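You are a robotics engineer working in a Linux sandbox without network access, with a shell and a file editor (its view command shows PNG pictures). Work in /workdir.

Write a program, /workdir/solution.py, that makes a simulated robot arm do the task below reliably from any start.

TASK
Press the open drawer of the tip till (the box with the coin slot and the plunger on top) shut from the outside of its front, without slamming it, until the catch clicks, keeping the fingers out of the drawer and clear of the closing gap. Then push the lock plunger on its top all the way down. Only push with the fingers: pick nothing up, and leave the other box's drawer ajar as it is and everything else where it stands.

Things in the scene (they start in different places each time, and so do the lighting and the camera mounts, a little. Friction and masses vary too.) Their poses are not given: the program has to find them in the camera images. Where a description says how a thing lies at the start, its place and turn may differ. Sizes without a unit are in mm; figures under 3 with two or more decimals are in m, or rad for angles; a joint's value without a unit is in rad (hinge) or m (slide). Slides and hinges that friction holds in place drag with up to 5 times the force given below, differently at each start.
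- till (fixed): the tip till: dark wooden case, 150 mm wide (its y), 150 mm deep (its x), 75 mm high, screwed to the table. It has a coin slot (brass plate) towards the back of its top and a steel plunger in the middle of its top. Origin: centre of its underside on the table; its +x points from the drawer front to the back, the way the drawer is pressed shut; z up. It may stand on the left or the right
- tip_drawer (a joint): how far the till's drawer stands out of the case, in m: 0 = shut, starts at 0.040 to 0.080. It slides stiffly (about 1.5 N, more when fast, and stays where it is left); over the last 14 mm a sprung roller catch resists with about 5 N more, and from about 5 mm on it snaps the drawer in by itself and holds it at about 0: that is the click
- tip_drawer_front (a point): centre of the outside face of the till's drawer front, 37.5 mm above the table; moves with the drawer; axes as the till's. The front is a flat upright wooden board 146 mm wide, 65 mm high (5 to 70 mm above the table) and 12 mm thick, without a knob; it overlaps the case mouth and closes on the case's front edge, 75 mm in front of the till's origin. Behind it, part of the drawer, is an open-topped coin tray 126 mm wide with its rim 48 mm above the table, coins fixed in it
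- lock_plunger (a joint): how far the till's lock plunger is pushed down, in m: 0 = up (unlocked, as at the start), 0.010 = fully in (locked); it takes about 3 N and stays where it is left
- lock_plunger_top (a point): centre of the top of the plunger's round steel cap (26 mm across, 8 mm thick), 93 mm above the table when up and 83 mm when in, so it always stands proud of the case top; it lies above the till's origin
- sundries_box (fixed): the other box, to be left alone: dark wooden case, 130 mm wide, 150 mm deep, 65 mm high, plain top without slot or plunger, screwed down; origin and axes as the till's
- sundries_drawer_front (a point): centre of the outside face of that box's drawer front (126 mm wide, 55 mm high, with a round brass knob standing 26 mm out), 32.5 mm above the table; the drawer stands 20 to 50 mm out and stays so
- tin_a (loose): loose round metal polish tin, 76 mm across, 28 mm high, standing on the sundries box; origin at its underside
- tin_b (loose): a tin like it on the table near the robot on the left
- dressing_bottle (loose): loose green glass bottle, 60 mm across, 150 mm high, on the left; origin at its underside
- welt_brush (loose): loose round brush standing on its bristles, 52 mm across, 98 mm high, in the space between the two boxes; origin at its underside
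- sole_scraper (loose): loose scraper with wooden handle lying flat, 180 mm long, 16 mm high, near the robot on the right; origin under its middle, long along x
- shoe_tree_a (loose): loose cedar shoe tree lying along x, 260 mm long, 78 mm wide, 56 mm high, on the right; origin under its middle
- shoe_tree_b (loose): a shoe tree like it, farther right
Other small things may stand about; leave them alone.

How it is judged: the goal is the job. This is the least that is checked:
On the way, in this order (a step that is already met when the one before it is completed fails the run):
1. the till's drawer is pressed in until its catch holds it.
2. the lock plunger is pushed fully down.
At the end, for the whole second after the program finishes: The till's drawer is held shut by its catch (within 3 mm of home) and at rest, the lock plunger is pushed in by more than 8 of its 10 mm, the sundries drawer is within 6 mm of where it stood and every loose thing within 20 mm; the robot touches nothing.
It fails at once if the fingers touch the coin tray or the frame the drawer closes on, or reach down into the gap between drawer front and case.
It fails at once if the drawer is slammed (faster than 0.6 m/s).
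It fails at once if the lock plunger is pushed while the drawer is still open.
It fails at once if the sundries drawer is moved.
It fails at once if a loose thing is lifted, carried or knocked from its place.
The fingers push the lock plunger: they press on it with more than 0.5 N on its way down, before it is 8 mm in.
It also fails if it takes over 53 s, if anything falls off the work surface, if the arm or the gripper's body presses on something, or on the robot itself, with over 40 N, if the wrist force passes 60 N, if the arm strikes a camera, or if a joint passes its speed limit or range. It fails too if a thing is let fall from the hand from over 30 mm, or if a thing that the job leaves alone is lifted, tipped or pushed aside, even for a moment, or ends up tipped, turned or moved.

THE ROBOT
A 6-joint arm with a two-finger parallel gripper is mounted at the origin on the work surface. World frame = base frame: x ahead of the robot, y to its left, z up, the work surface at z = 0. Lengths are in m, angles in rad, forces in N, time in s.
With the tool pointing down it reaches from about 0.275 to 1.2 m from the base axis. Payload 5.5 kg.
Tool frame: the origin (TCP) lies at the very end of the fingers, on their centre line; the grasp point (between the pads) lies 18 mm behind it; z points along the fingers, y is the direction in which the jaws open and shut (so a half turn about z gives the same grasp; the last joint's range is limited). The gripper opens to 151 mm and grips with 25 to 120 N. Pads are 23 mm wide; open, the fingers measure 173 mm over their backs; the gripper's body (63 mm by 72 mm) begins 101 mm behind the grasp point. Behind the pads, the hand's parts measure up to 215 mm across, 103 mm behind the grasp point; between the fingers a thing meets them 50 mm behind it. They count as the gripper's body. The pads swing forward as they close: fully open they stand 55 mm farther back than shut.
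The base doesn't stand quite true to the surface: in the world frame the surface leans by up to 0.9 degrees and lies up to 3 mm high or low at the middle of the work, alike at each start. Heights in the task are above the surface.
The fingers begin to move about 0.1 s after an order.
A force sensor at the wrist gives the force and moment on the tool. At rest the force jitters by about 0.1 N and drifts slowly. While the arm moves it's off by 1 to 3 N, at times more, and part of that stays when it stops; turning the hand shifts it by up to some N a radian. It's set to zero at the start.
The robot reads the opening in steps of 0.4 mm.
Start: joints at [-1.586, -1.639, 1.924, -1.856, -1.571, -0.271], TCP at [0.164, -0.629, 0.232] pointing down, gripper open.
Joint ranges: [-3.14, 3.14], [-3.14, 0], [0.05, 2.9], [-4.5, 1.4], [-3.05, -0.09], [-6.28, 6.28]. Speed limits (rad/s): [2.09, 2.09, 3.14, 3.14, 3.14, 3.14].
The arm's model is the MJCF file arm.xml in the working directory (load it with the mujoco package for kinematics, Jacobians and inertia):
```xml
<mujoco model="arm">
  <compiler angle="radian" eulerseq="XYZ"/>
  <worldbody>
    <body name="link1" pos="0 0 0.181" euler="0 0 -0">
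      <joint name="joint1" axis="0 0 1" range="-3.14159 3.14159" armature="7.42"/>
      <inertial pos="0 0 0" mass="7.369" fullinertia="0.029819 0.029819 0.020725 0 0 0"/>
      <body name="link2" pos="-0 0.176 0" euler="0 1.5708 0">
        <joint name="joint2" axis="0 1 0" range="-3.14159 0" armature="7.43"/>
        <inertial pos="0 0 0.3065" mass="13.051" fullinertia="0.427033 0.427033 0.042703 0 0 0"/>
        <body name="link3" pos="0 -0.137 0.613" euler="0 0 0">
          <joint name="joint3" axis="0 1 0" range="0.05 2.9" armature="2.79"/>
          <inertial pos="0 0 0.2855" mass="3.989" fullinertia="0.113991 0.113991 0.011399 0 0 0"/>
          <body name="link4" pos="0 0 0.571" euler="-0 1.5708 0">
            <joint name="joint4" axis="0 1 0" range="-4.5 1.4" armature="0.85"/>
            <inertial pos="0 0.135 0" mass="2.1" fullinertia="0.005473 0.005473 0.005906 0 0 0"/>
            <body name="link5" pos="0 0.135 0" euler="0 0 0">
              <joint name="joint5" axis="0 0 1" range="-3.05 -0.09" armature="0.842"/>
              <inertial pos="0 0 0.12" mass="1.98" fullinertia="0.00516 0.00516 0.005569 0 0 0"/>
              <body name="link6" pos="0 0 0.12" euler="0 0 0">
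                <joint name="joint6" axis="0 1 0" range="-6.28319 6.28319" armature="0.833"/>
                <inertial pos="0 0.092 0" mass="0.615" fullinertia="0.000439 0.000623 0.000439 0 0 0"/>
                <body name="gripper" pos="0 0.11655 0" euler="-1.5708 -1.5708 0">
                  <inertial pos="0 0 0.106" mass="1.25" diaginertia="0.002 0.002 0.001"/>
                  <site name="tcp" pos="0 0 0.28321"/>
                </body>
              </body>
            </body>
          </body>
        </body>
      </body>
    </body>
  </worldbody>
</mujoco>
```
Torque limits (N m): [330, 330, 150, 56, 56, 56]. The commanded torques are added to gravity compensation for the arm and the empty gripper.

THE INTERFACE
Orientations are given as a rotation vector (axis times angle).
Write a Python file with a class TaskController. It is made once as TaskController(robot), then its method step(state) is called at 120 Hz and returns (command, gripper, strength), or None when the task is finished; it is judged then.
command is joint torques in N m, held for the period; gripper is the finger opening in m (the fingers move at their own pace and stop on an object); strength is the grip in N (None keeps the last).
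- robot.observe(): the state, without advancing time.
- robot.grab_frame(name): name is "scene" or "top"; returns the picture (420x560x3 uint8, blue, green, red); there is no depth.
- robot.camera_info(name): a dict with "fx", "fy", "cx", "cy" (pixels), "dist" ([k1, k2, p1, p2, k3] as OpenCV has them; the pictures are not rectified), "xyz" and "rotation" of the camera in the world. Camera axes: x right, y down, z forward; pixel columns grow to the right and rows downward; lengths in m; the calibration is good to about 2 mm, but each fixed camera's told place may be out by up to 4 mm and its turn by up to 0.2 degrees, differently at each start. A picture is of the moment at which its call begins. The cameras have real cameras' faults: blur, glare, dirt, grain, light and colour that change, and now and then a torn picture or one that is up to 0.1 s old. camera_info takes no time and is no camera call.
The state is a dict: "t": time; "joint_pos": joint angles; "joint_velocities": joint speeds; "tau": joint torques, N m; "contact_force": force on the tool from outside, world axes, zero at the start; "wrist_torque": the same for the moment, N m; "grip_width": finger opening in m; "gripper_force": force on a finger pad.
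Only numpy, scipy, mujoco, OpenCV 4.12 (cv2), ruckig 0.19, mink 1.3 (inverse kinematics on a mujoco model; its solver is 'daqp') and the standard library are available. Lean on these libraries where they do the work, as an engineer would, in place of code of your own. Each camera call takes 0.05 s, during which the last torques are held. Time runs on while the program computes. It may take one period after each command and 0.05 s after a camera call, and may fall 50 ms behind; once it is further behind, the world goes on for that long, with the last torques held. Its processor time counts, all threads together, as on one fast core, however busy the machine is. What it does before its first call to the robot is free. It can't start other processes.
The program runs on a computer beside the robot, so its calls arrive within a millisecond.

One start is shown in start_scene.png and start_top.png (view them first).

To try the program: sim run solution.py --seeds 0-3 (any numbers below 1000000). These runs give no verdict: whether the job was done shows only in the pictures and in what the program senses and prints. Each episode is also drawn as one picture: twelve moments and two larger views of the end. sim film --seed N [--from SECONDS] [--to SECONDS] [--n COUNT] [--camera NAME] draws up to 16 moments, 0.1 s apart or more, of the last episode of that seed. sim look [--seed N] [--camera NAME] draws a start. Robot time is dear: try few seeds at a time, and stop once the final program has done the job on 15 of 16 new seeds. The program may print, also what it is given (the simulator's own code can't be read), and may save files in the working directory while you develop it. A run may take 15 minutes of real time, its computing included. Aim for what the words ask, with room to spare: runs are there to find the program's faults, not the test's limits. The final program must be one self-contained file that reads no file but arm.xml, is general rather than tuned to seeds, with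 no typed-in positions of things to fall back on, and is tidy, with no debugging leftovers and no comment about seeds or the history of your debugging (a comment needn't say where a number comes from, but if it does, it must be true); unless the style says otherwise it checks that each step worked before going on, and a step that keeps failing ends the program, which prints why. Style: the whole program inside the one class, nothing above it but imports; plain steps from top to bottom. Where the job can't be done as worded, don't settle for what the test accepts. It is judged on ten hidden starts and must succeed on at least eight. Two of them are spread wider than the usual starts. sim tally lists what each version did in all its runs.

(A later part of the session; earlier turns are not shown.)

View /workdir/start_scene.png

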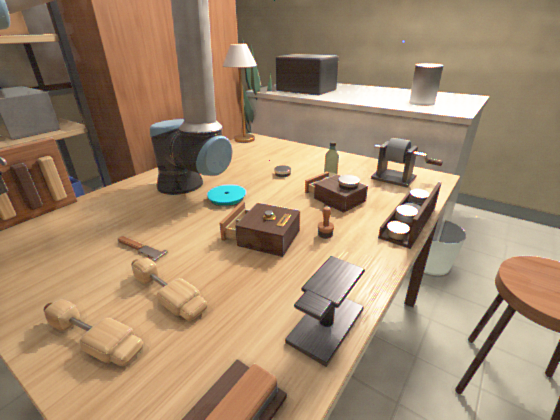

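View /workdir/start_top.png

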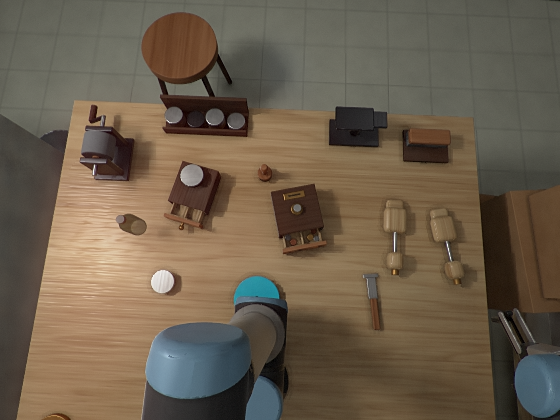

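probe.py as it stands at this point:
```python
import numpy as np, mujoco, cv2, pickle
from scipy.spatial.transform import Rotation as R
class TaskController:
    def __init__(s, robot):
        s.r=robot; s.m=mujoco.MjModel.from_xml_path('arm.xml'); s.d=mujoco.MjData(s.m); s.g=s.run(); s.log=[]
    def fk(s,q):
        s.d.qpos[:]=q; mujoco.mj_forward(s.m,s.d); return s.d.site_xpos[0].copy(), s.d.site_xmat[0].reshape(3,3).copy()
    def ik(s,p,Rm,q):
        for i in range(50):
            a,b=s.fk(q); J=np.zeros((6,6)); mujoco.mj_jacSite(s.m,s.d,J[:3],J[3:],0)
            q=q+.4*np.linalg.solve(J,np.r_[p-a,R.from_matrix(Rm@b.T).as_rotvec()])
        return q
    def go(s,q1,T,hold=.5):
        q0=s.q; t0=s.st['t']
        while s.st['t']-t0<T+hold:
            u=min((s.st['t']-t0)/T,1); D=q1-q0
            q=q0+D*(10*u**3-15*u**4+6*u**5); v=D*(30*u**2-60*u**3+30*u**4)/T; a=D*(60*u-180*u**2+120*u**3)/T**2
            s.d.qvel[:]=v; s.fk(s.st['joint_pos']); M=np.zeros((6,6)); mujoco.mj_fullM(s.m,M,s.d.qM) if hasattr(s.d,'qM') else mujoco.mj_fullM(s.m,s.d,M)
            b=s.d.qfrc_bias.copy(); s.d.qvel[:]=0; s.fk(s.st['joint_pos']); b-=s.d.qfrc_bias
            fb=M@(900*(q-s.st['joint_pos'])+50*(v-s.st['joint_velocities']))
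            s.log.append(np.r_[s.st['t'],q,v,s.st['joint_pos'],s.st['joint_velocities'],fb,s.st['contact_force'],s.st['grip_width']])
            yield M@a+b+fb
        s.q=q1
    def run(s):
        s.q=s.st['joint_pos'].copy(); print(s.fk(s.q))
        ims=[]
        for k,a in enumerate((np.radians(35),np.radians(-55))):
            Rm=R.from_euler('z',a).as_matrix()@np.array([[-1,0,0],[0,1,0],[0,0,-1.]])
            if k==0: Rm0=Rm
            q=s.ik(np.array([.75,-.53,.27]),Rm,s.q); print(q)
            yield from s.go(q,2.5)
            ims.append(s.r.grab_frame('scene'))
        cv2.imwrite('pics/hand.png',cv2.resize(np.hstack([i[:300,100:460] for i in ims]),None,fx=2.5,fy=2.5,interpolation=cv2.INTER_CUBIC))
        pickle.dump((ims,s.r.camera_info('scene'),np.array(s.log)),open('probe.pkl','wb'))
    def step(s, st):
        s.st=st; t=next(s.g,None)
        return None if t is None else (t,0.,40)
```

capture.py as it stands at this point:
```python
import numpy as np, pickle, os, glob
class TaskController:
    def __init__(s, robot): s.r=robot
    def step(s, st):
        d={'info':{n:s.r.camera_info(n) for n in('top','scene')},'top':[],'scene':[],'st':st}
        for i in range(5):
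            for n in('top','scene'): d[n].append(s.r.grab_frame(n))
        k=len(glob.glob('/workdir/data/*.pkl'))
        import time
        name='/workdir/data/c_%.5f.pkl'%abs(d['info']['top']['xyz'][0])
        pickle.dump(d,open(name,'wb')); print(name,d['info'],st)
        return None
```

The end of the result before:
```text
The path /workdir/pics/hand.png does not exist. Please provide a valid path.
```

```bash
cd /workdir; sed -i "s/mujoco.mj_fullM(s.m,M,s.d.qM) if hasattr(s.d,'qM') else //" probe.py; sim run probe.py --seeds 3; python -c "
import pickle,numpy as np
np.set_printoptions(precision=2,suppress=True,linewidth=200)
L=pickle.load(open('probe.pkl','rb'))[2]
for l in L[::20]: print('%.2f'%l[0],(l[1:7]-l[13:19])*1e3,l[7:13],l[25:31],l[31:])"; ls pics
```

View /workdir/pics/hand.png

```text
seed 3: ran (7.35 s)
  peaks (forces smoothed over 0.04 s; joint_speed as a share of its limit): {'wrist_N': 1.26, 'joint_speed': 0.47}
  printed:
    (array([ 0.16447181, -0.62822192,  0.23110765]), array([[ 2.53025787e-01, -9.67459534e-01,  2.29720562e-05],
           [-9.67458255e-01, -2.53025414e-01,  1.63251172e-03],
           [-1.57357651e-03, -4.35292068e-04, -9.99998667e-01]]))
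    [-0.80580495 -1.20891352  1.35750653 -1.71940031 -1.57079689  1.72492614]
    [-0.80580455 -1.20891273  1.35750454 -1.71939492 -1.57079996  3.29572286]
seed 3 drawn, picture: /workdir/pics/film_26_3.png
1 run
0.00 [0. 0. 0. 0. 0. 0.] [ 0.  0. -0.  0. -0.  0.] [ 0.74 -1.05 -0.23 -0.09  0.04  0.06] [0.   0.   0.   0.15]
0.17 [ 0.02 -0.01 -0.04 -0.01  0.01  0.01] [ 0.04  0.02 -0.03  0.01 -0.    0.09] [ 0.16 -0.15  0.46 -0.05 -0.04 -0.05] [-0.72 -0.01 -0.2   0.14]
0.33 [ 0.01 -0.04 -0.   -0.    0.01  0.05] [ 0.12  0.07 -0.09  0.02 -0.    0.32] [0.78 2.48 0.47 0.07 0.13 0.09] [-1.15 -0.02 -0.38  0.12]
0.50 [ 0.08  0.06 -0.01  0.03 -0.06  0.16] [ 0.24  0.13 -0.17  0.04 -0.    0.61] [ 0.91  2.02  0.86  0.15 -0.1   0.24] [-1.62 -0.65 -0.44  0.09]
0.67 [ 0.09  0.07 -0.03  0.06 -0.02  0.33] [ 0.36  0.2  -0.26  0.06 -0.    0.92] [ 2.07  1.54 -0.81  0.01  0.1   0.55] [-0.77  0.38 -0.23  0.06]
0.83 [ 0.1   0.06 -0.07  0.04 -0.11  0.42] [ 0.46  0.25 -0.34  0.08 -0.    1.18] [ 1.81  1.82 -1.16 -0.03 -0.08  0.58] [-0.8   1.22 -1.44  0.04]
1.00 [ 0.15  0.06 -0.11  0.08 -0.07  0.55] [ 0.54  0.3  -0.39  0.09 -0.    1.38] [3.56 3.99 0.42 0.2  0.07 0.81] [-0.69 -0.16 -0.4   0.01]
1.17 [ 0.18  0.06 -0.14  0.07 -0.06  0.68] [ 0.58  0.32 -0.42  0.1  -0.    1.48] [ 4.02  4.39  0.63  0.34 -0.02  0.93] [-0.01  0.14 -0.49  0.  ]
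1.33 [ 0.17  0.11 -0.1   0.04 -0.09  0.57] [ 0.58  0.32 -0.42  0.1  -0.    1.48] [ 2.69  3.61 -0.05  0.11  0.06  0.82] [ 0.16 -1.18  0.45 -0.  ]
1.50 [ 0.15  0.1  -0.14  0.05 -0.05  0.62] [ 0.54  0.3  -0.39  0.09 -0.    1.38] [ 2.35  4.23  0.27  0.08 -0.1   0.81] [-0.41 -0.67 -1.06 -0.  ]
1.67 [ 0.1   0.09 -0.14  0.06 -0.07  0.61] [ 0.46  0.25 -0.34  0.08 -0.    1.18] [ 1.82  0.6  -1.56 -0.09 -0.08  0.67] [ 0.15 -0.31  0.12 -0.  ]
1.83 [ 0.09  0.1  -0.1   0.06 -0.06  0.47] [ 0.36  0.2  -0.26  0.06 -0.    0.92] [ 0.79  1.91  0.09  0.11 -0.05  0.45] [ 0.77 -1.29  0.1  -0.  ]
2.00 [ 0.05  0.02 -0.11  0.01 -0.01  0.36] [ 0.24  0.13 -0.17  0.04 -0.    0.61] [-0.42  2.42  1.13  0.27  0.05  0.38] [0.69 0.29 0.24 0.  ]
2.17 [ 0.04  0.   -0.07  0.02 -0.05  0.27] [ 0.12  0.07 -0.09  0.02 -0.    0.32] [ 2.32 -1.97 -1.03 -0.01 -0.04  0.16] [ 0.42  0.5  -0.67  0.  ]
2.33 [ 0.03 -0.01  0.02 -0.   -0.02  0.15] [ 0.04  0.02 -0.03  0.01 -0.    0.09] [1.54 2.14 0.55 0.02 0.04 0.19] [ 0.73  0.28 -0.46  0.  ]
2.50 [ 0.05  0.04 -0.02 -0.01  0.03  0.05] [ 0.  0. -0.  0. -0.  0.] [-1.65  0.28  0.36  0.01  0.05  0.06] [-0.02 -0.88 -0.49 -0.  ]
2.67 [-0.03  0.02 -0.01  0.01  0.02 -0.03] [ 0.  0. -0.  0. -0.  0.] [-1.23 -1.15 -0.11 -0.1  -0.05 -0.  ] [-0.26 -0.31 -0.98  0.  ]
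2.83 [ 0.01  0.01 -0.01  0.03  0.01  0.02] [ 0.  0. -0.  0. -0.  0.] [ 0.92 -0.11  0.48  0.19  0.07  0.01] [-0.24 -0.45 -0.44 -0.  ]
3.00 [ 0.01 -0.    0.02  0.02 -0.02  0.04] [ 0.  0. -0.  0. -0.  0.] [-2.16 -0.62 -0.55 -0.07  0.02  0.02] [-0.   -0.78 -0.31  0.  ]
3.22 [-0.01 -0.06  0.02 -0.01 -0.02  0.01] [ 0.    0.   -0.    0.   -0.    0.12] [-0.42 -2.58 -1.07 -0.09 -0.31 -0.02] [ 0.07 -0.96 -0.22  0.  ]
3.38 [-0.01 -0.02 -0.03  0.01 -0.01  0.09] [ 0.    0.   -0.    0.   -0.    0.32] [-0.93  1.7  -0.26 -0.02  0.06  0.22] [-0.43 -0.76 -0.46  0.  ]
3.55 [-0.01  0.04  0.04  0.03  0.02  0.18] [ 0.    0.   -0.    0.   -0.    0.56] [ 1.05  2.47  0.67  0.19 -0.07  0.29] [-0.43  0.26  0.37  0.  ]
3.72 [-0.01 -0.03  0.01  0.03  0.    0.27] [ 0.    0.   -0.    0.   -0.    0.79] [-0.15  1.91  1.02  0.21 -0.14  0.43] [ 0.13 -0.44  0.03  0.  ]
3.88 [ 0.03  0.02 -0.04 -0.01 -0.02  0.3 ] [ 0.    0.   -0.    0.   -0.    0.98] [-1.05  2.52  0.35  0.12 -0.18  0.42] [ 0.13 -0.21  0.08  0.  ]
4.05 [ 0.05  0.08 -0.02  0.03 -0.02  0.42] [ 0.    0.   -0.    0.   -0.    1.12] [ 0.34  1.99  0.95  0.19 -0.05  0.6 ] [-0.48 -0.4   0.09  0.  ]
4.22 [ 0.   -0.04  0.03  0.03  0.02  0.53] [ 0.    0.   -0.    0.   -0.    1.18] [ 0.56  0.47  0.66  0.04 -0.01  0.67] [ 0.92 -0.73 -0.3   0.  ]
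4.38 [ 0.01 -0.05  0.01  0.02 -0.01  0.44] [ 0.    0.   -0.    0.   -0.    1.15] [ 0.65 -1.7   0.25  0.1  -0.08  0.62] [-0.65 -0.88 -0.3   0.  ]
4.55 [ 0.01 -0.   -0.04  0.01 -0.02  0.5 ] [ 0.    0.   -0.    0.   -0.    1.05] [ 2.03 -0.56 -0.39 -0.07  0.19  0.6 ] [-0.35 -0.27 -0.23  0.  ]
4.72 [ 0.01  0.02 -0.03  0.02 -0.05  0.45] [ 0.    0.   -0.    0.   -0.    0.87] [ 0.34 -1.07 -1.22  0.12 -0.03  0.53] [-0.56 -0.2  -0.42  0.  ]
4.88 [ 0.03  0.06 -0.01  0.   -0.02  0.29] [ 0.    0.   -0.    0.   -0.    0.65] [ 0.81 -0.63 -0.28 -0.05 -0.02  0.45] [-0.61 -0.38 -0.22  0.  ]
5.05 [-0.02 -0.03 -0.03 -0.01  0.    0.27] [ 0.    0.   -0.    0.   -0.    0.41] [ 2.31 -2.2  -0.23 -0.13  0.    0.34] [ 0.12 -0.56 -0.66  0.  ]
5.22 [ 0.01 -0.02 -0.    0.02  0.05  0.18] [ 0.    0.   -0.    0.   -0.    0.19] [-1.42  3.63  0.41 -0.03 -0.1   0.22] [-0.49 -0.56 -0.56  0.  ]
5.38 [ 0.   -0.03 -0.01 -0.02  0.03  0.05] [ 0.    0.   -0.    0.   -0.    0.04] [ 0.66 -3.14 -0.7  -0.12 -0.09 -0.06] [-0.27 -0.81 -0.1   0.  ]
5.55 [ 0.06 -0.    0.02 -0.01 -0.04 -0.  ] [ 0.  0. -0.  0. -0.  0.] [ 1.13  1.34  1.73  0.13  0.08 -0.16] [-0.26 -0.92 -0.35  0.  ]
5.72 [-0.04  0.    0.03  0.03  0.01  0.01] [ 0.  0. -0.  0. -0.  0.] [-0.8   1.38  0.55 -0.07 -0.08 -0.04] [-0.11 -0.71 -0.29  0.  ]
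5.88 [0.01 0.03 0.   0.03 0.02 0.06] [ 0.  0. -0.  0. -0.  0.] [ 0.25 -2.3  -0.56  0.02 -0.05  0.09] [-0.08 -0.12 -0.35  0.  ]
S0.png
S1.png
T0.png
T1.png
film_26_3.png
hand.png
look_1.png
look_2.png
z.png
```

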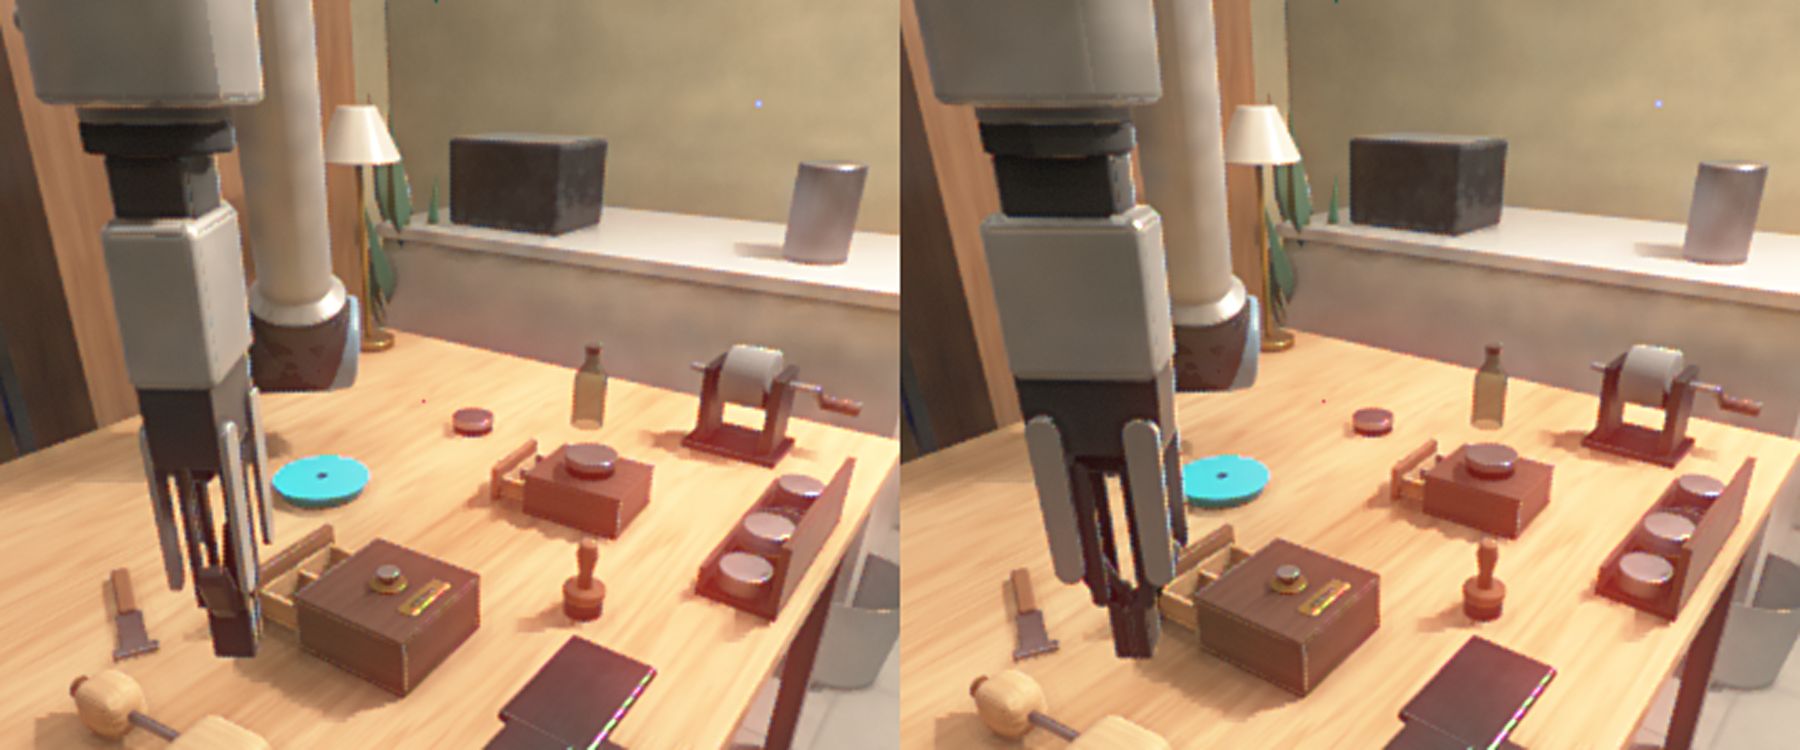

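```bash
cd /workdir; cat > solution.py <<'E'
import cv2
import mujoco
import numpy as np
from ruckig import InputParameter, Ruckig, Trajectory
from scipy.optimize import least_squares, minimize
from scipy.spatial.transform import Rotation


class TaskController:
    """Presses the till's drawer shut, then pushes its lock plunger down, with shut fingers.

    The job is the generator `job`, which yields one torque command per control period.
    A till pose is (x, y, height of the surface under it, yaw). Units are m, rad, N and s.
    """

    # The till, in its own frame.
    CASE_HALF = 0.075
    CASE_TOP = 0.075
    BOARD_THICKNESS = 0.012
    BOARD_TOP = 0.070
    BOARD_HALF_WIDTH = 0.073
    SHUT_FACE = -CASE_HALF - BOARD_THICKNESS
    MAX_OPENING = 0.080
    CAP_RADIUS = 0.013
    CAP_UP = 0.093
    CAP_IN = 0.083
    COLLAR_RADIUS = 0.021
    PLATE_X = 0.048
    PLATE_HALF = (0.012, 0.035)
    SLOT_HALF = (0.002, 0.021)

    # The hand and how it is used.
    PAD_HALF_WIDTH = 0.0115
    WRIST_TO_TIP = 0.40
    MIN_WRIST_RADIUS = 0.29
    MAX_LEAN = 0.17
    TRAVEL_HEIGHT = 0.22
    PRESS_HEIGHT = 0.045
    STANDOFF = 0.025
    TOUCH_FORCE = 2.5
    BUMP_FORCE = 8.0
    SEAT_FORCE = 24.0  # above the worst drag of the drawer with its catch, or of the plunger

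    CAMERAS = ("top", "scene")
    TRIES = 3

    class StepFailed(Exception):
        """A step of the job could not be done; the message says why."""

    def __init__(self, robot):
        self.model = mujoco.MjModel.from_xml_path("arm.xml")
        self.model.opt.gravity[:] = 0  # the robot compensates gravity itself
        self.data = mujoco.MjData(self.model)
        self.robot = robot
        self.cameras = {name: robot.camera_info(name) for name in self.CAMERAS}
        self.state = robot.observe()
        self.q_goal = np.array(self.state["joint_pos"])
        self.force = np.zeros(3)
        self.commands = self.job()

    def step(self, state):
        self.state = state
        self.force += 0.4 * (state["contact_force"] - self.force)
        try:
            return next(self.commands), 0.0, 40.0
        except StopIteration:
            return None

    # ---------------------------------------------------------------- the job

    def job(self):
        try:
            till, opening = yield from self.find_till()
            till = yield from self.shut_drawer(till, opening)
            yield from self.push_plunger(till)
            print("Done: the drawer is shut and the plunger is down.")
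        except self.StepFailed as reason:
            print(f"Stopped: {reason}.")
        yield from self.hold(0.1)
        yield from self.rise()
        yield from self.hold(0.3)

    def find_till(self):
        """Returns the till's pose and how far its drawer stands out."""
        for _ in range(self.TRIES):
            pictures = yield from self.take_pictures()
            rough = yield from self.search_till(pictures["top"])
            seen_from_above, top_match = yield from self.fit_lid("top", pictures["top"], rough)
            if top_match < 0.5:
                continue
            till = yield from self.fuse_with_scene(pictures["scene"], seen_from_above)
            opening = yield from self.measure_opening(pictures, till)
            print(f"Till at {till[:3].round(4)}, yaw {till[3]:.3f}, match {top_match:.2f}, "
                  f"drawer out {opening:.3f}.")
            return till, opening
        raise self.StepFailed("the till's lid was not recognised in the top camera")

    def shut_drawer(self, till, opening):
        """Presses the drawer home and returns the till's pose, corrected by that touch."""
        inward = self.till_axes(till)[:, 0]

        # Lean the hand back, as far as the reach allows, so that only the fingertips touch.
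        start_x = self.SHUT_FACE - opening - self.STANDOFF - self.PAD_HALF_WIDTH
        start = self.to_world(till, [start_x, 0, self.PRESS_HEIGHT])
        room = np.hypot(*start[:2]) - self.MIN_WRIST_RADIUS
        lean = np.clip(room / self.WRIST_TO_TIP, 0, self.MAX_LEAN)
        home_x = self.SHUT_FACE - self.PAD_HALF_WIDTH * np.cos(lean)
        home = self.to_world(till, [home_x, 0, self.PRESS_HEIGHT])

        # Come down in front of the drawer.
        yield from self.travel([*start[:2], self.TRAVEL_HEIGHT], self.hand_rotation(till, lean))
        if abs(self.state["grip_width"]) > 0.003:
            raise self.StepFailed("the fingers did not shut")
        if (yield from self.slide(start, 0.08, self.BUMP_FORCE)):
            raise self.StepFailed("something is in the way in front of the drawer")

        for _ in range(self.TRIES):
            # Press until the drawer stops hard, which must be where the case was seen.
            seated = yield from self.press(home + 0.016 * inward, 0.03, self.SEAT_FORCE)
            stop = self.tip()
            offset = (stop - home) @ inward
            yield from self.slide(stop - 0.010 * inward, 0.03)
            if not seated or offset < -0.012:
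                print(f"The drawer did not seat: tip {offset:+.4f} from the expected stop.")
                continue

            # Feel for the front again: if the catch holds, it has not come back out.
            touched = yield from self.press(stop + 0.003 * inward, 0.006, self.TOUCH_FORCE)
            sprung_back = (stop - self.tip()) @ inward
            print(f"Drawer stop {offset:+.4f} from the expected one, sprung back {sprung_back:.4f}.")
            yield from self.slide(stop - 0.020 * inward, 0.05)
            if touched and sprung_back < 0.0025:
                return till + np.r_[(offset - sprung_back) * inward, 0]
        raise self.StepFailed("the drawer does not stay shut in its catch")

    def push_plunger(self, till):
        """Pushes the plunger down to its stop."""
        up = np.array([0, 0, 1.0])
        above = self.to_world(till, [0, 0, self.CAP_UP + 0.018])
        cap_in = self.to_world(till, [0, 0, self.CAP_IN])

        yield from self.rise()
        yield from self.travel([*above[:2], self.TRAVEL_HEIGHT], self.hand_rotation(till, 0))
        if (yield from self.slide(above, 0.08, self.BUMP_FORCE)):
            raise self.StepFailed("something is in the way above the plunger")

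        # Feel for the cap, so that its stroke can be measured from there.
        if not (yield from self.press(cap_in - 0.010 * up, 0.008, 1.5)):
            raise self.StepFailed("the plunger was not felt")
        cap_up = self.tip()

        for _ in range(self.TRIES):
            seated = yield from self.press(cap_up - 0.016 * up, 0.01, self.SEAT_FORCE)
            stop = self.tip()
            yield from self.slide(stop + 0.005 * up, 0.02)

            # Feel for the cap again: it must have stayed down.
            touched = yield from self.press(stop - 0.003 * up, 0.005, 1.5)
            stroke = (cap_up - self.tip()) @ up
            print(f"Plunger felt at height {cap_up[2]:.4f}, pushed in by {stroke:.4f}.")
            if seated and touched and stroke > 0.0085:
                return
        raise self.StepFailed("the plunger does not go all the way down")

    # ---------------------------------------------------------------- seeing

    def take_pictures(self):
        """The median of several frames per camera, which drops grain and torn frames."""
        pictures = {}
        for name in self.CAMERAS:
            frames = []
            for _ in range(5):
                yield np.zeros(6)
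                frames.append(self.robot.grab_frame(name))
                yield from self.hold(0.03)
            pictures[name] = np.median(frames, axis=0).astype(np.float32)
        return pictures

    def search_till(self, picture):
        """Rough pose: slides the turned lid pattern over a plan view of the arm's reach."""
        cell = 0.004
        x, y = np.meshgrid(np.arange(0.25, 1.05, cell), np.arange(-0.7, 0.7, cell), indexing="ij")
        plan = self.sample("top", picture, np.dstack([x, y, np.full_like(x, self.CASE_TOP)]))
        plan = np.log(plan[..., 1] + plan[..., 2] + 20)
        best_score, best_pose = -np.inf, None
        for yaw in np.radians(np.arange(-75, 76, 5)):
            # The markings alone and the lid with its outline must both match.
            score = 1.0
            for half in (15, 24):
                u, v = cell * np.mgrid[-half:half + 1, -half:half + 1]
                cos, sin = np.cos(yaw), np.sin(yaw)
                pattern = self.lid_pattern(cos * u + sin * v, cos * v - sin * u)
                padded = cv2.copyMakeBorder(plan, half, half, half, half, cv2.BORDER_REFLECT)
                match = cv2.matchTemplate(padded, pattern.astype(np.float32), cv2.TM_CCOEFF_NORMED)
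                score = score * np.maximum(match, 0)
            peak = np.unravel_index(score.argmax(), score.shape)
            if score[peak] > best_score:
                best_score, best_pose = score[peak], np.array([x[peak], y[peak], 0, yaw])
            yield self.servo()
        return best_pose

    def lid_pattern(self, u, v):
        """The lid seen from above: 0 on dark wood, 1 on the metal parts and beyond its edges."""
        def inside(distance):
            return np.clip(0.5 - distance / 0.004, 0, 1)

        def rectangle(centre, half):
            return inside(np.maximum(abs(u - centre) - half[0], abs(v) - half[1]))

        return (1 - rectangle(0, (self.CASE_HALF, self.CASE_HALF))
                + rectangle(self.PLATE_X, self.PLATE_HALF) - rectangle(self.PLATE_X, self.SLOT_HALF)
                + inside(np.hypot(u, v) - self.COLLAR_RADIUS))

    def fit_lid(self, name, picture, till):
        """Refines x, y and yaw in one camera; returns the pose and a match from 0 to 1."""
        u, v = np.mgrid[-0.066:0.0861:0.002, -0.086:0.0861:0.002]
        points = np.dstack([u, v, np.full_like(u, self.CASE_TOP)])
        eye = (self.cameras[name]["xyz"] - till[:3]) @ self.till_axes(till)

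        # Leave out the side walls that face the camera and whatever the plunger hides.
        usable = ~(np.sign(eye[1]) * v > self.CASE_HALF - 0.005) | (abs(eye[1]) < self.CASE_HALF)
        usable &= (u < self.CASE_HALF - 0.005) | (eye[0] < self.CASE_HALF)
        for height in np.linspace(0.005, self.CAP_UP - self.CASE_TOP, 4):
            hidden = -eye[:2] * height / (eye[2] - self.CASE_TOP - height)
            usable &= np.hypot(u - hidden[0], v - hidden[1]) > self.CAP_RADIUS + 0.002
        pattern = self.lid_pattern(u, v)[usable]
        pattern -= pattern.mean()
        scale = np.array([[0.001, 0, 0, 0], [0, 0.001, 0, 0], [0, 0, 0, 0.015]])

        def mismatch(shift):
            # The share of the pattern that no mix of the colour channels explains.
            colours = self.sample(name, picture, self.to_world(till + shift @ scale, points))[usable]
            colours = np.log(colours + 20.0, dtype=float)
            colours -= colours.mean(axis=0)
            overlap = colours.T @ pattern
            explained = overlap @ np.linalg.solve(colours.T @ colours + 0.1 * np.eye(3), overlap)
            return 1 - explained / (pattern @ pattern)

        simplex = np.vstack([np.zeros(3), 5 * np.eye(3)])
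        for _ in range(12):
            fit = minimize(mismatch, simplex[0], method="Nelder-Mead",
                           options={"initial_simplex": simplex, "maxiter": 6})
            simplex = fit.final_simplex[0]
            yield self.servo()
        return till + fit.x @ scale, 1 - fit.fun

    def fuse_with_scene(self, picture, till):
        """Crosses both cameras' lines of sight to the lid, which also gives its height."""
        other, match = yield from self.fit_lid("scene", picture, till)
        print("DBG", (other - till).round(4), round(match, 2))
        if match < 0.4 or np.hypot(*(other - till)[:2]) > 0.03 or abs(other[3] - till[3]) > 0.08:
            print("The scene camera's view of the lid is poor; using the top camera alone.")
            return till
        lid = np.array([0, 0, self.CASE_TOP])

        def misses(origin):
            errors = [origin[2] * 0.7]  # the surface lies near z = 0
            for name, seen in zip(self.CAMERAS, (till, other)):
                sight = seen[:3] + lid - self.cameras[name]["xyz"]
                errors.extend(np.cross(origin - seen[:3], sight / np.linalg.norm(sight)))
            return errors

        return np.r_[least_squares(misses, till[:3]).x, (till[3] + other[3]) / 2]

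    def measure_opening(self, pictures, till):
        """Finds the top of the drawer front; allows for the widest opening unless both cameras agree."""
        x, y = np.meshgrid(np.arange(-0.025, 0.115, 0.001), np.linspace(-0.06, 0.06, 25), indexing="ij")
        points = np.dstack([self.SHUT_FACE - x, y, np.full_like(x, self.BOARD_TOP)])
        found = []
        for name in self.CAMERAS:
            strip = np.log(self.sample(name, pictures[name], self.to_world(till, points)) + 20)
            self.dbg[name] = strip
            yield self.servo()
        return self.MAX_OPENING

    def sample(self, name, picture, points):
        """The picture's colours at a grid of world points."""
        camera = self.cameras[name]
        local = (points - camera["xyz"]) @ Rotation.from_rotvec(camera["rotation"]).as_matrix()
        x, y = local[..., 0] / local[..., 2], local[..., 1] / local[..., 2]
        k1, k2, p1, p2, k3 = camera["dist"]
        r2 = x * x + y * y
        radial = 1 + r2 * (k1 + r2 * (k2 + r2 * k3))
        column = camera["cx"] + camera["fx"] * (x * radial + 2 * p1 * x * y + p2 * (r2 + 2 * x * x))
        row = camera["cy"] + camera["fy"] * (y * radial + 2 * p2 * x * y + p1 * (r2 + 2 * y * y))
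        return cv2.remap(picture, column.astype(np.float32), row.astype(np.float32),
                         cv2.INTER_LINEAR, borderMode=cv2.BORDER_REPLICATE)

    # ---------------------------------------------------------------- geometry

    def till_axes(self, till):
        return Rotation.from_euler("z", till[3]).as_matrix()

    def to_world(self, till, points):
        return till[:3] + np.asarray(points) @ self.till_axes(till).T

    def hand_rotation(self, till, lean):
        """Fingers down and side by side across the till, their tips leading by `lean`."""
        return Rotation.from_euler("xyz", [np.pi, -lean, till[3]]).as_matrix()

    def servo(self): return np.zeros(6)
    def hold(self, t): yield np.zeros(6)
E
cat > off.py <<'E'
import pickle,glob,cv2,numpy as np,time,sys
from solution import TaskController as T
class Rb:
    def __init__(s,d): s.d=d; s.i=0; s.t=0
    def camera_info(s,n): return s.d['info'][n]
    def observe(s): return dict(s.d['st'])
    def grab_frame(s,n): s.i+=1; return s.d[n][s.i%5]
def run(c,g):
    w=0
    while True:
        t=time.process_time(); c.state['t']+=1/120
        try: next(g)
        except StopIteration as e: return e.value,w
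        w=max(w,time.process_time()-t)
cv2.setNumThreads(1)
O=[]
for f in sorted(glob.glob('data/*.pkl')):
    d=pickle.load(open(f,'rb')); c=T(Rb(d)); c.dbg={}; t=time.process_time()
    print(f); (till,op),w=run(c,c.find_till()); print('   cpu %.2f worst %.3f'%(time.process_time()-t,w))
    u,v=np.mgrid[.1:-.2:-.001,.1:-.1:-.001]; r=[]
    for n in c.CAMERAS:
        im=c.sample(n,np.median(d[n],0).astype('f4'),c.to_world(till,np.dstack([u,v,u*0+np.where(u<-.08,.07,.075)]))).astype('u1')
        for p in((25,25),(175,25),(25,175),(175,175),(100,100),(27,int(187+op*1e3)),(173,int(187+op*1e3))): cv2.circle(im,p,2,(0,255,0),-1)
        r.append(im)
    cv2.putText(r[0],f[5:7],(5,20),0,.6,(0,255,0),2); O.append(np.hstack(r))
while len(O)%12: O.append(O[0]*0)
for h in range(len(O)//12): cv2.imwrite(f'pics/fit{h}.png',np.vstack([np.hstack(O[i:i+4]) for i in range(h*12,h*12+12,4)]))
E
OMP_NUM_THREADS=1 python off.py | paste - - - -
```

View /workdir/pics/fit0.png

View /workdir/pics/fit1.png

```text
data/00.pkl	DBG [-0.0151  0.017   0.      0.0047] 0.74	Till at [0.6128 0.2608 0.0066], yaw -0.236, match 0.81, drawer out 0.080.	   cpu 0.34 worst 0.036
data/01.pkl	DBG [ 0.005  -0.0102  0.      0.0166] 0.68	Till at [ 0.6178 -0.132  -0.0035], yaw 0.234, match 0.89, drawer out 0.080.	   cpu 0.32 worst 0.038
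data/02.pkl	DBG [-0.0101  0.007   0.      0.0011] 0.7	Till at [0.58   0.1752 0.0036], yaw -0.201, match 0.91, drawer out 0.080.	   cpu 0.31 worst 0.037
data/03.pkl	DBG [ 0.0026 -0.0019  0.      0.0295] 0.77	Till at [ 0.581  -0.2046 -0.0011], yaw 0.054, match 0.88, drawer out 0.080.	   cpu 0.34 worst 0.039
data/04.pkl	DBG [-0.0095  0.0158  0.     -0.0262] 0.61	Till at [0.5867 0.3005 0.0048], yaw -0.231, match 0.85, drawer out 0.080.	   cpu 0.39 worst 0.034
data/05.pkl	DBG [ 0.0029 -0.0032  0.      0.0177] 0.76	Till at [ 0.6031 -0.2008 -0.0015], yaw -0.099, match 0.90, drawer out 0.080.	   cpu 0.34 worst 0.038
data/06.pkl	DBG [-0.0032  0.0077  0.     -0.0157] 0.46	Till at [0.5677 0.2392 0.0021], yaw -0.063, match 0.82, drawer out 0.080.	   cpu 0.32 worst 0.039
data/07.pkl	DBG [0.0018 0.0016 0.     0.0119] 0.55	Till at [ 6.193e-01 -6.530e-02 -1.000e-04], yaw -0.122, match 0.80, drawer out 0.080.	   cpu 0.32 worst 0.033
data/08.pkl	DBG [ 0.0047 -0.0075  0.      0.0267] 0.8	Till at [ 0.6098  0.1835 -0.0024], yaw 0.149, match 0.88, drawer out 0.080.	   cpu 0.32 worst 0.033
data/09.pkl	DBG [-0.0082  0.0028  0.      0.015 ] 0.67	Till at [ 0.6669 -0.1269  0.0027], yaw 0.150, match 0.75, drawer out 0.080.	   cpu 0.34 worst 0.038
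data/10.pkl	DBG [-0.0028  0.0094  0.      0.0103] 0.8	Till at [0.6477 0.1447 0.0025], yaw -0.172, match 0.87, drawer out 0.080.	   cpu 0.34 worst 0.040
data/11.pkl	DBG [-0.002  -0.0001  0.      0.0078] 0.73	Till at [5.926e-01 2.349e-01 4.000e-04], yaw -0.235, match 0.93, drawer out 0.080.	   cpu 0.32 worst 0.036
data/12.pkl	DBG [ 0.005  -0.0085  0.      0.0167] 0.86	Till at [ 0.6761 -0.1938 -0.0035], yaw -0.157, match 0.93, drawer out 0.080.	   cpu 0.33 worst 0.038
data/13.pkl	DBG [-0.004  -0.0018  0.      0.0177] 0.7	Till at [ 6.635e-01 -1.339e-01  6.000e-04], yaw -0.111, match 0.79, drawer out 0.080.	   cpu 0.34 worst 0.039
data/14.pkl			
Traceback (most recent call last):
  File "/workdir/off.py", line 19, in <module>
    print(f); (till,op),w=run(c,c.find_till()); print('   cpu %.2f worst %.3f'%(time.process_time()-t,w))
                          ~~~^^^^^^^^^^^^^^^^^
  File "/workdir/off.py", line 12, in run
    try: next(g)
         ~~~~^^^
  File "/workdir/solution.py", line 96, in find_till
    raise self.StepFailed("the till's lid was not recognised in the top camera")
solution.TaskController.StepFailed: the till's lid was not recognised in the top camera
```

```text
The path /workdir/pics/fit0.png does not exist. Please provide a valid path.
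```

```text
The path /workdir/pics/fit1.png does not exist. Please provide a valid path.
```

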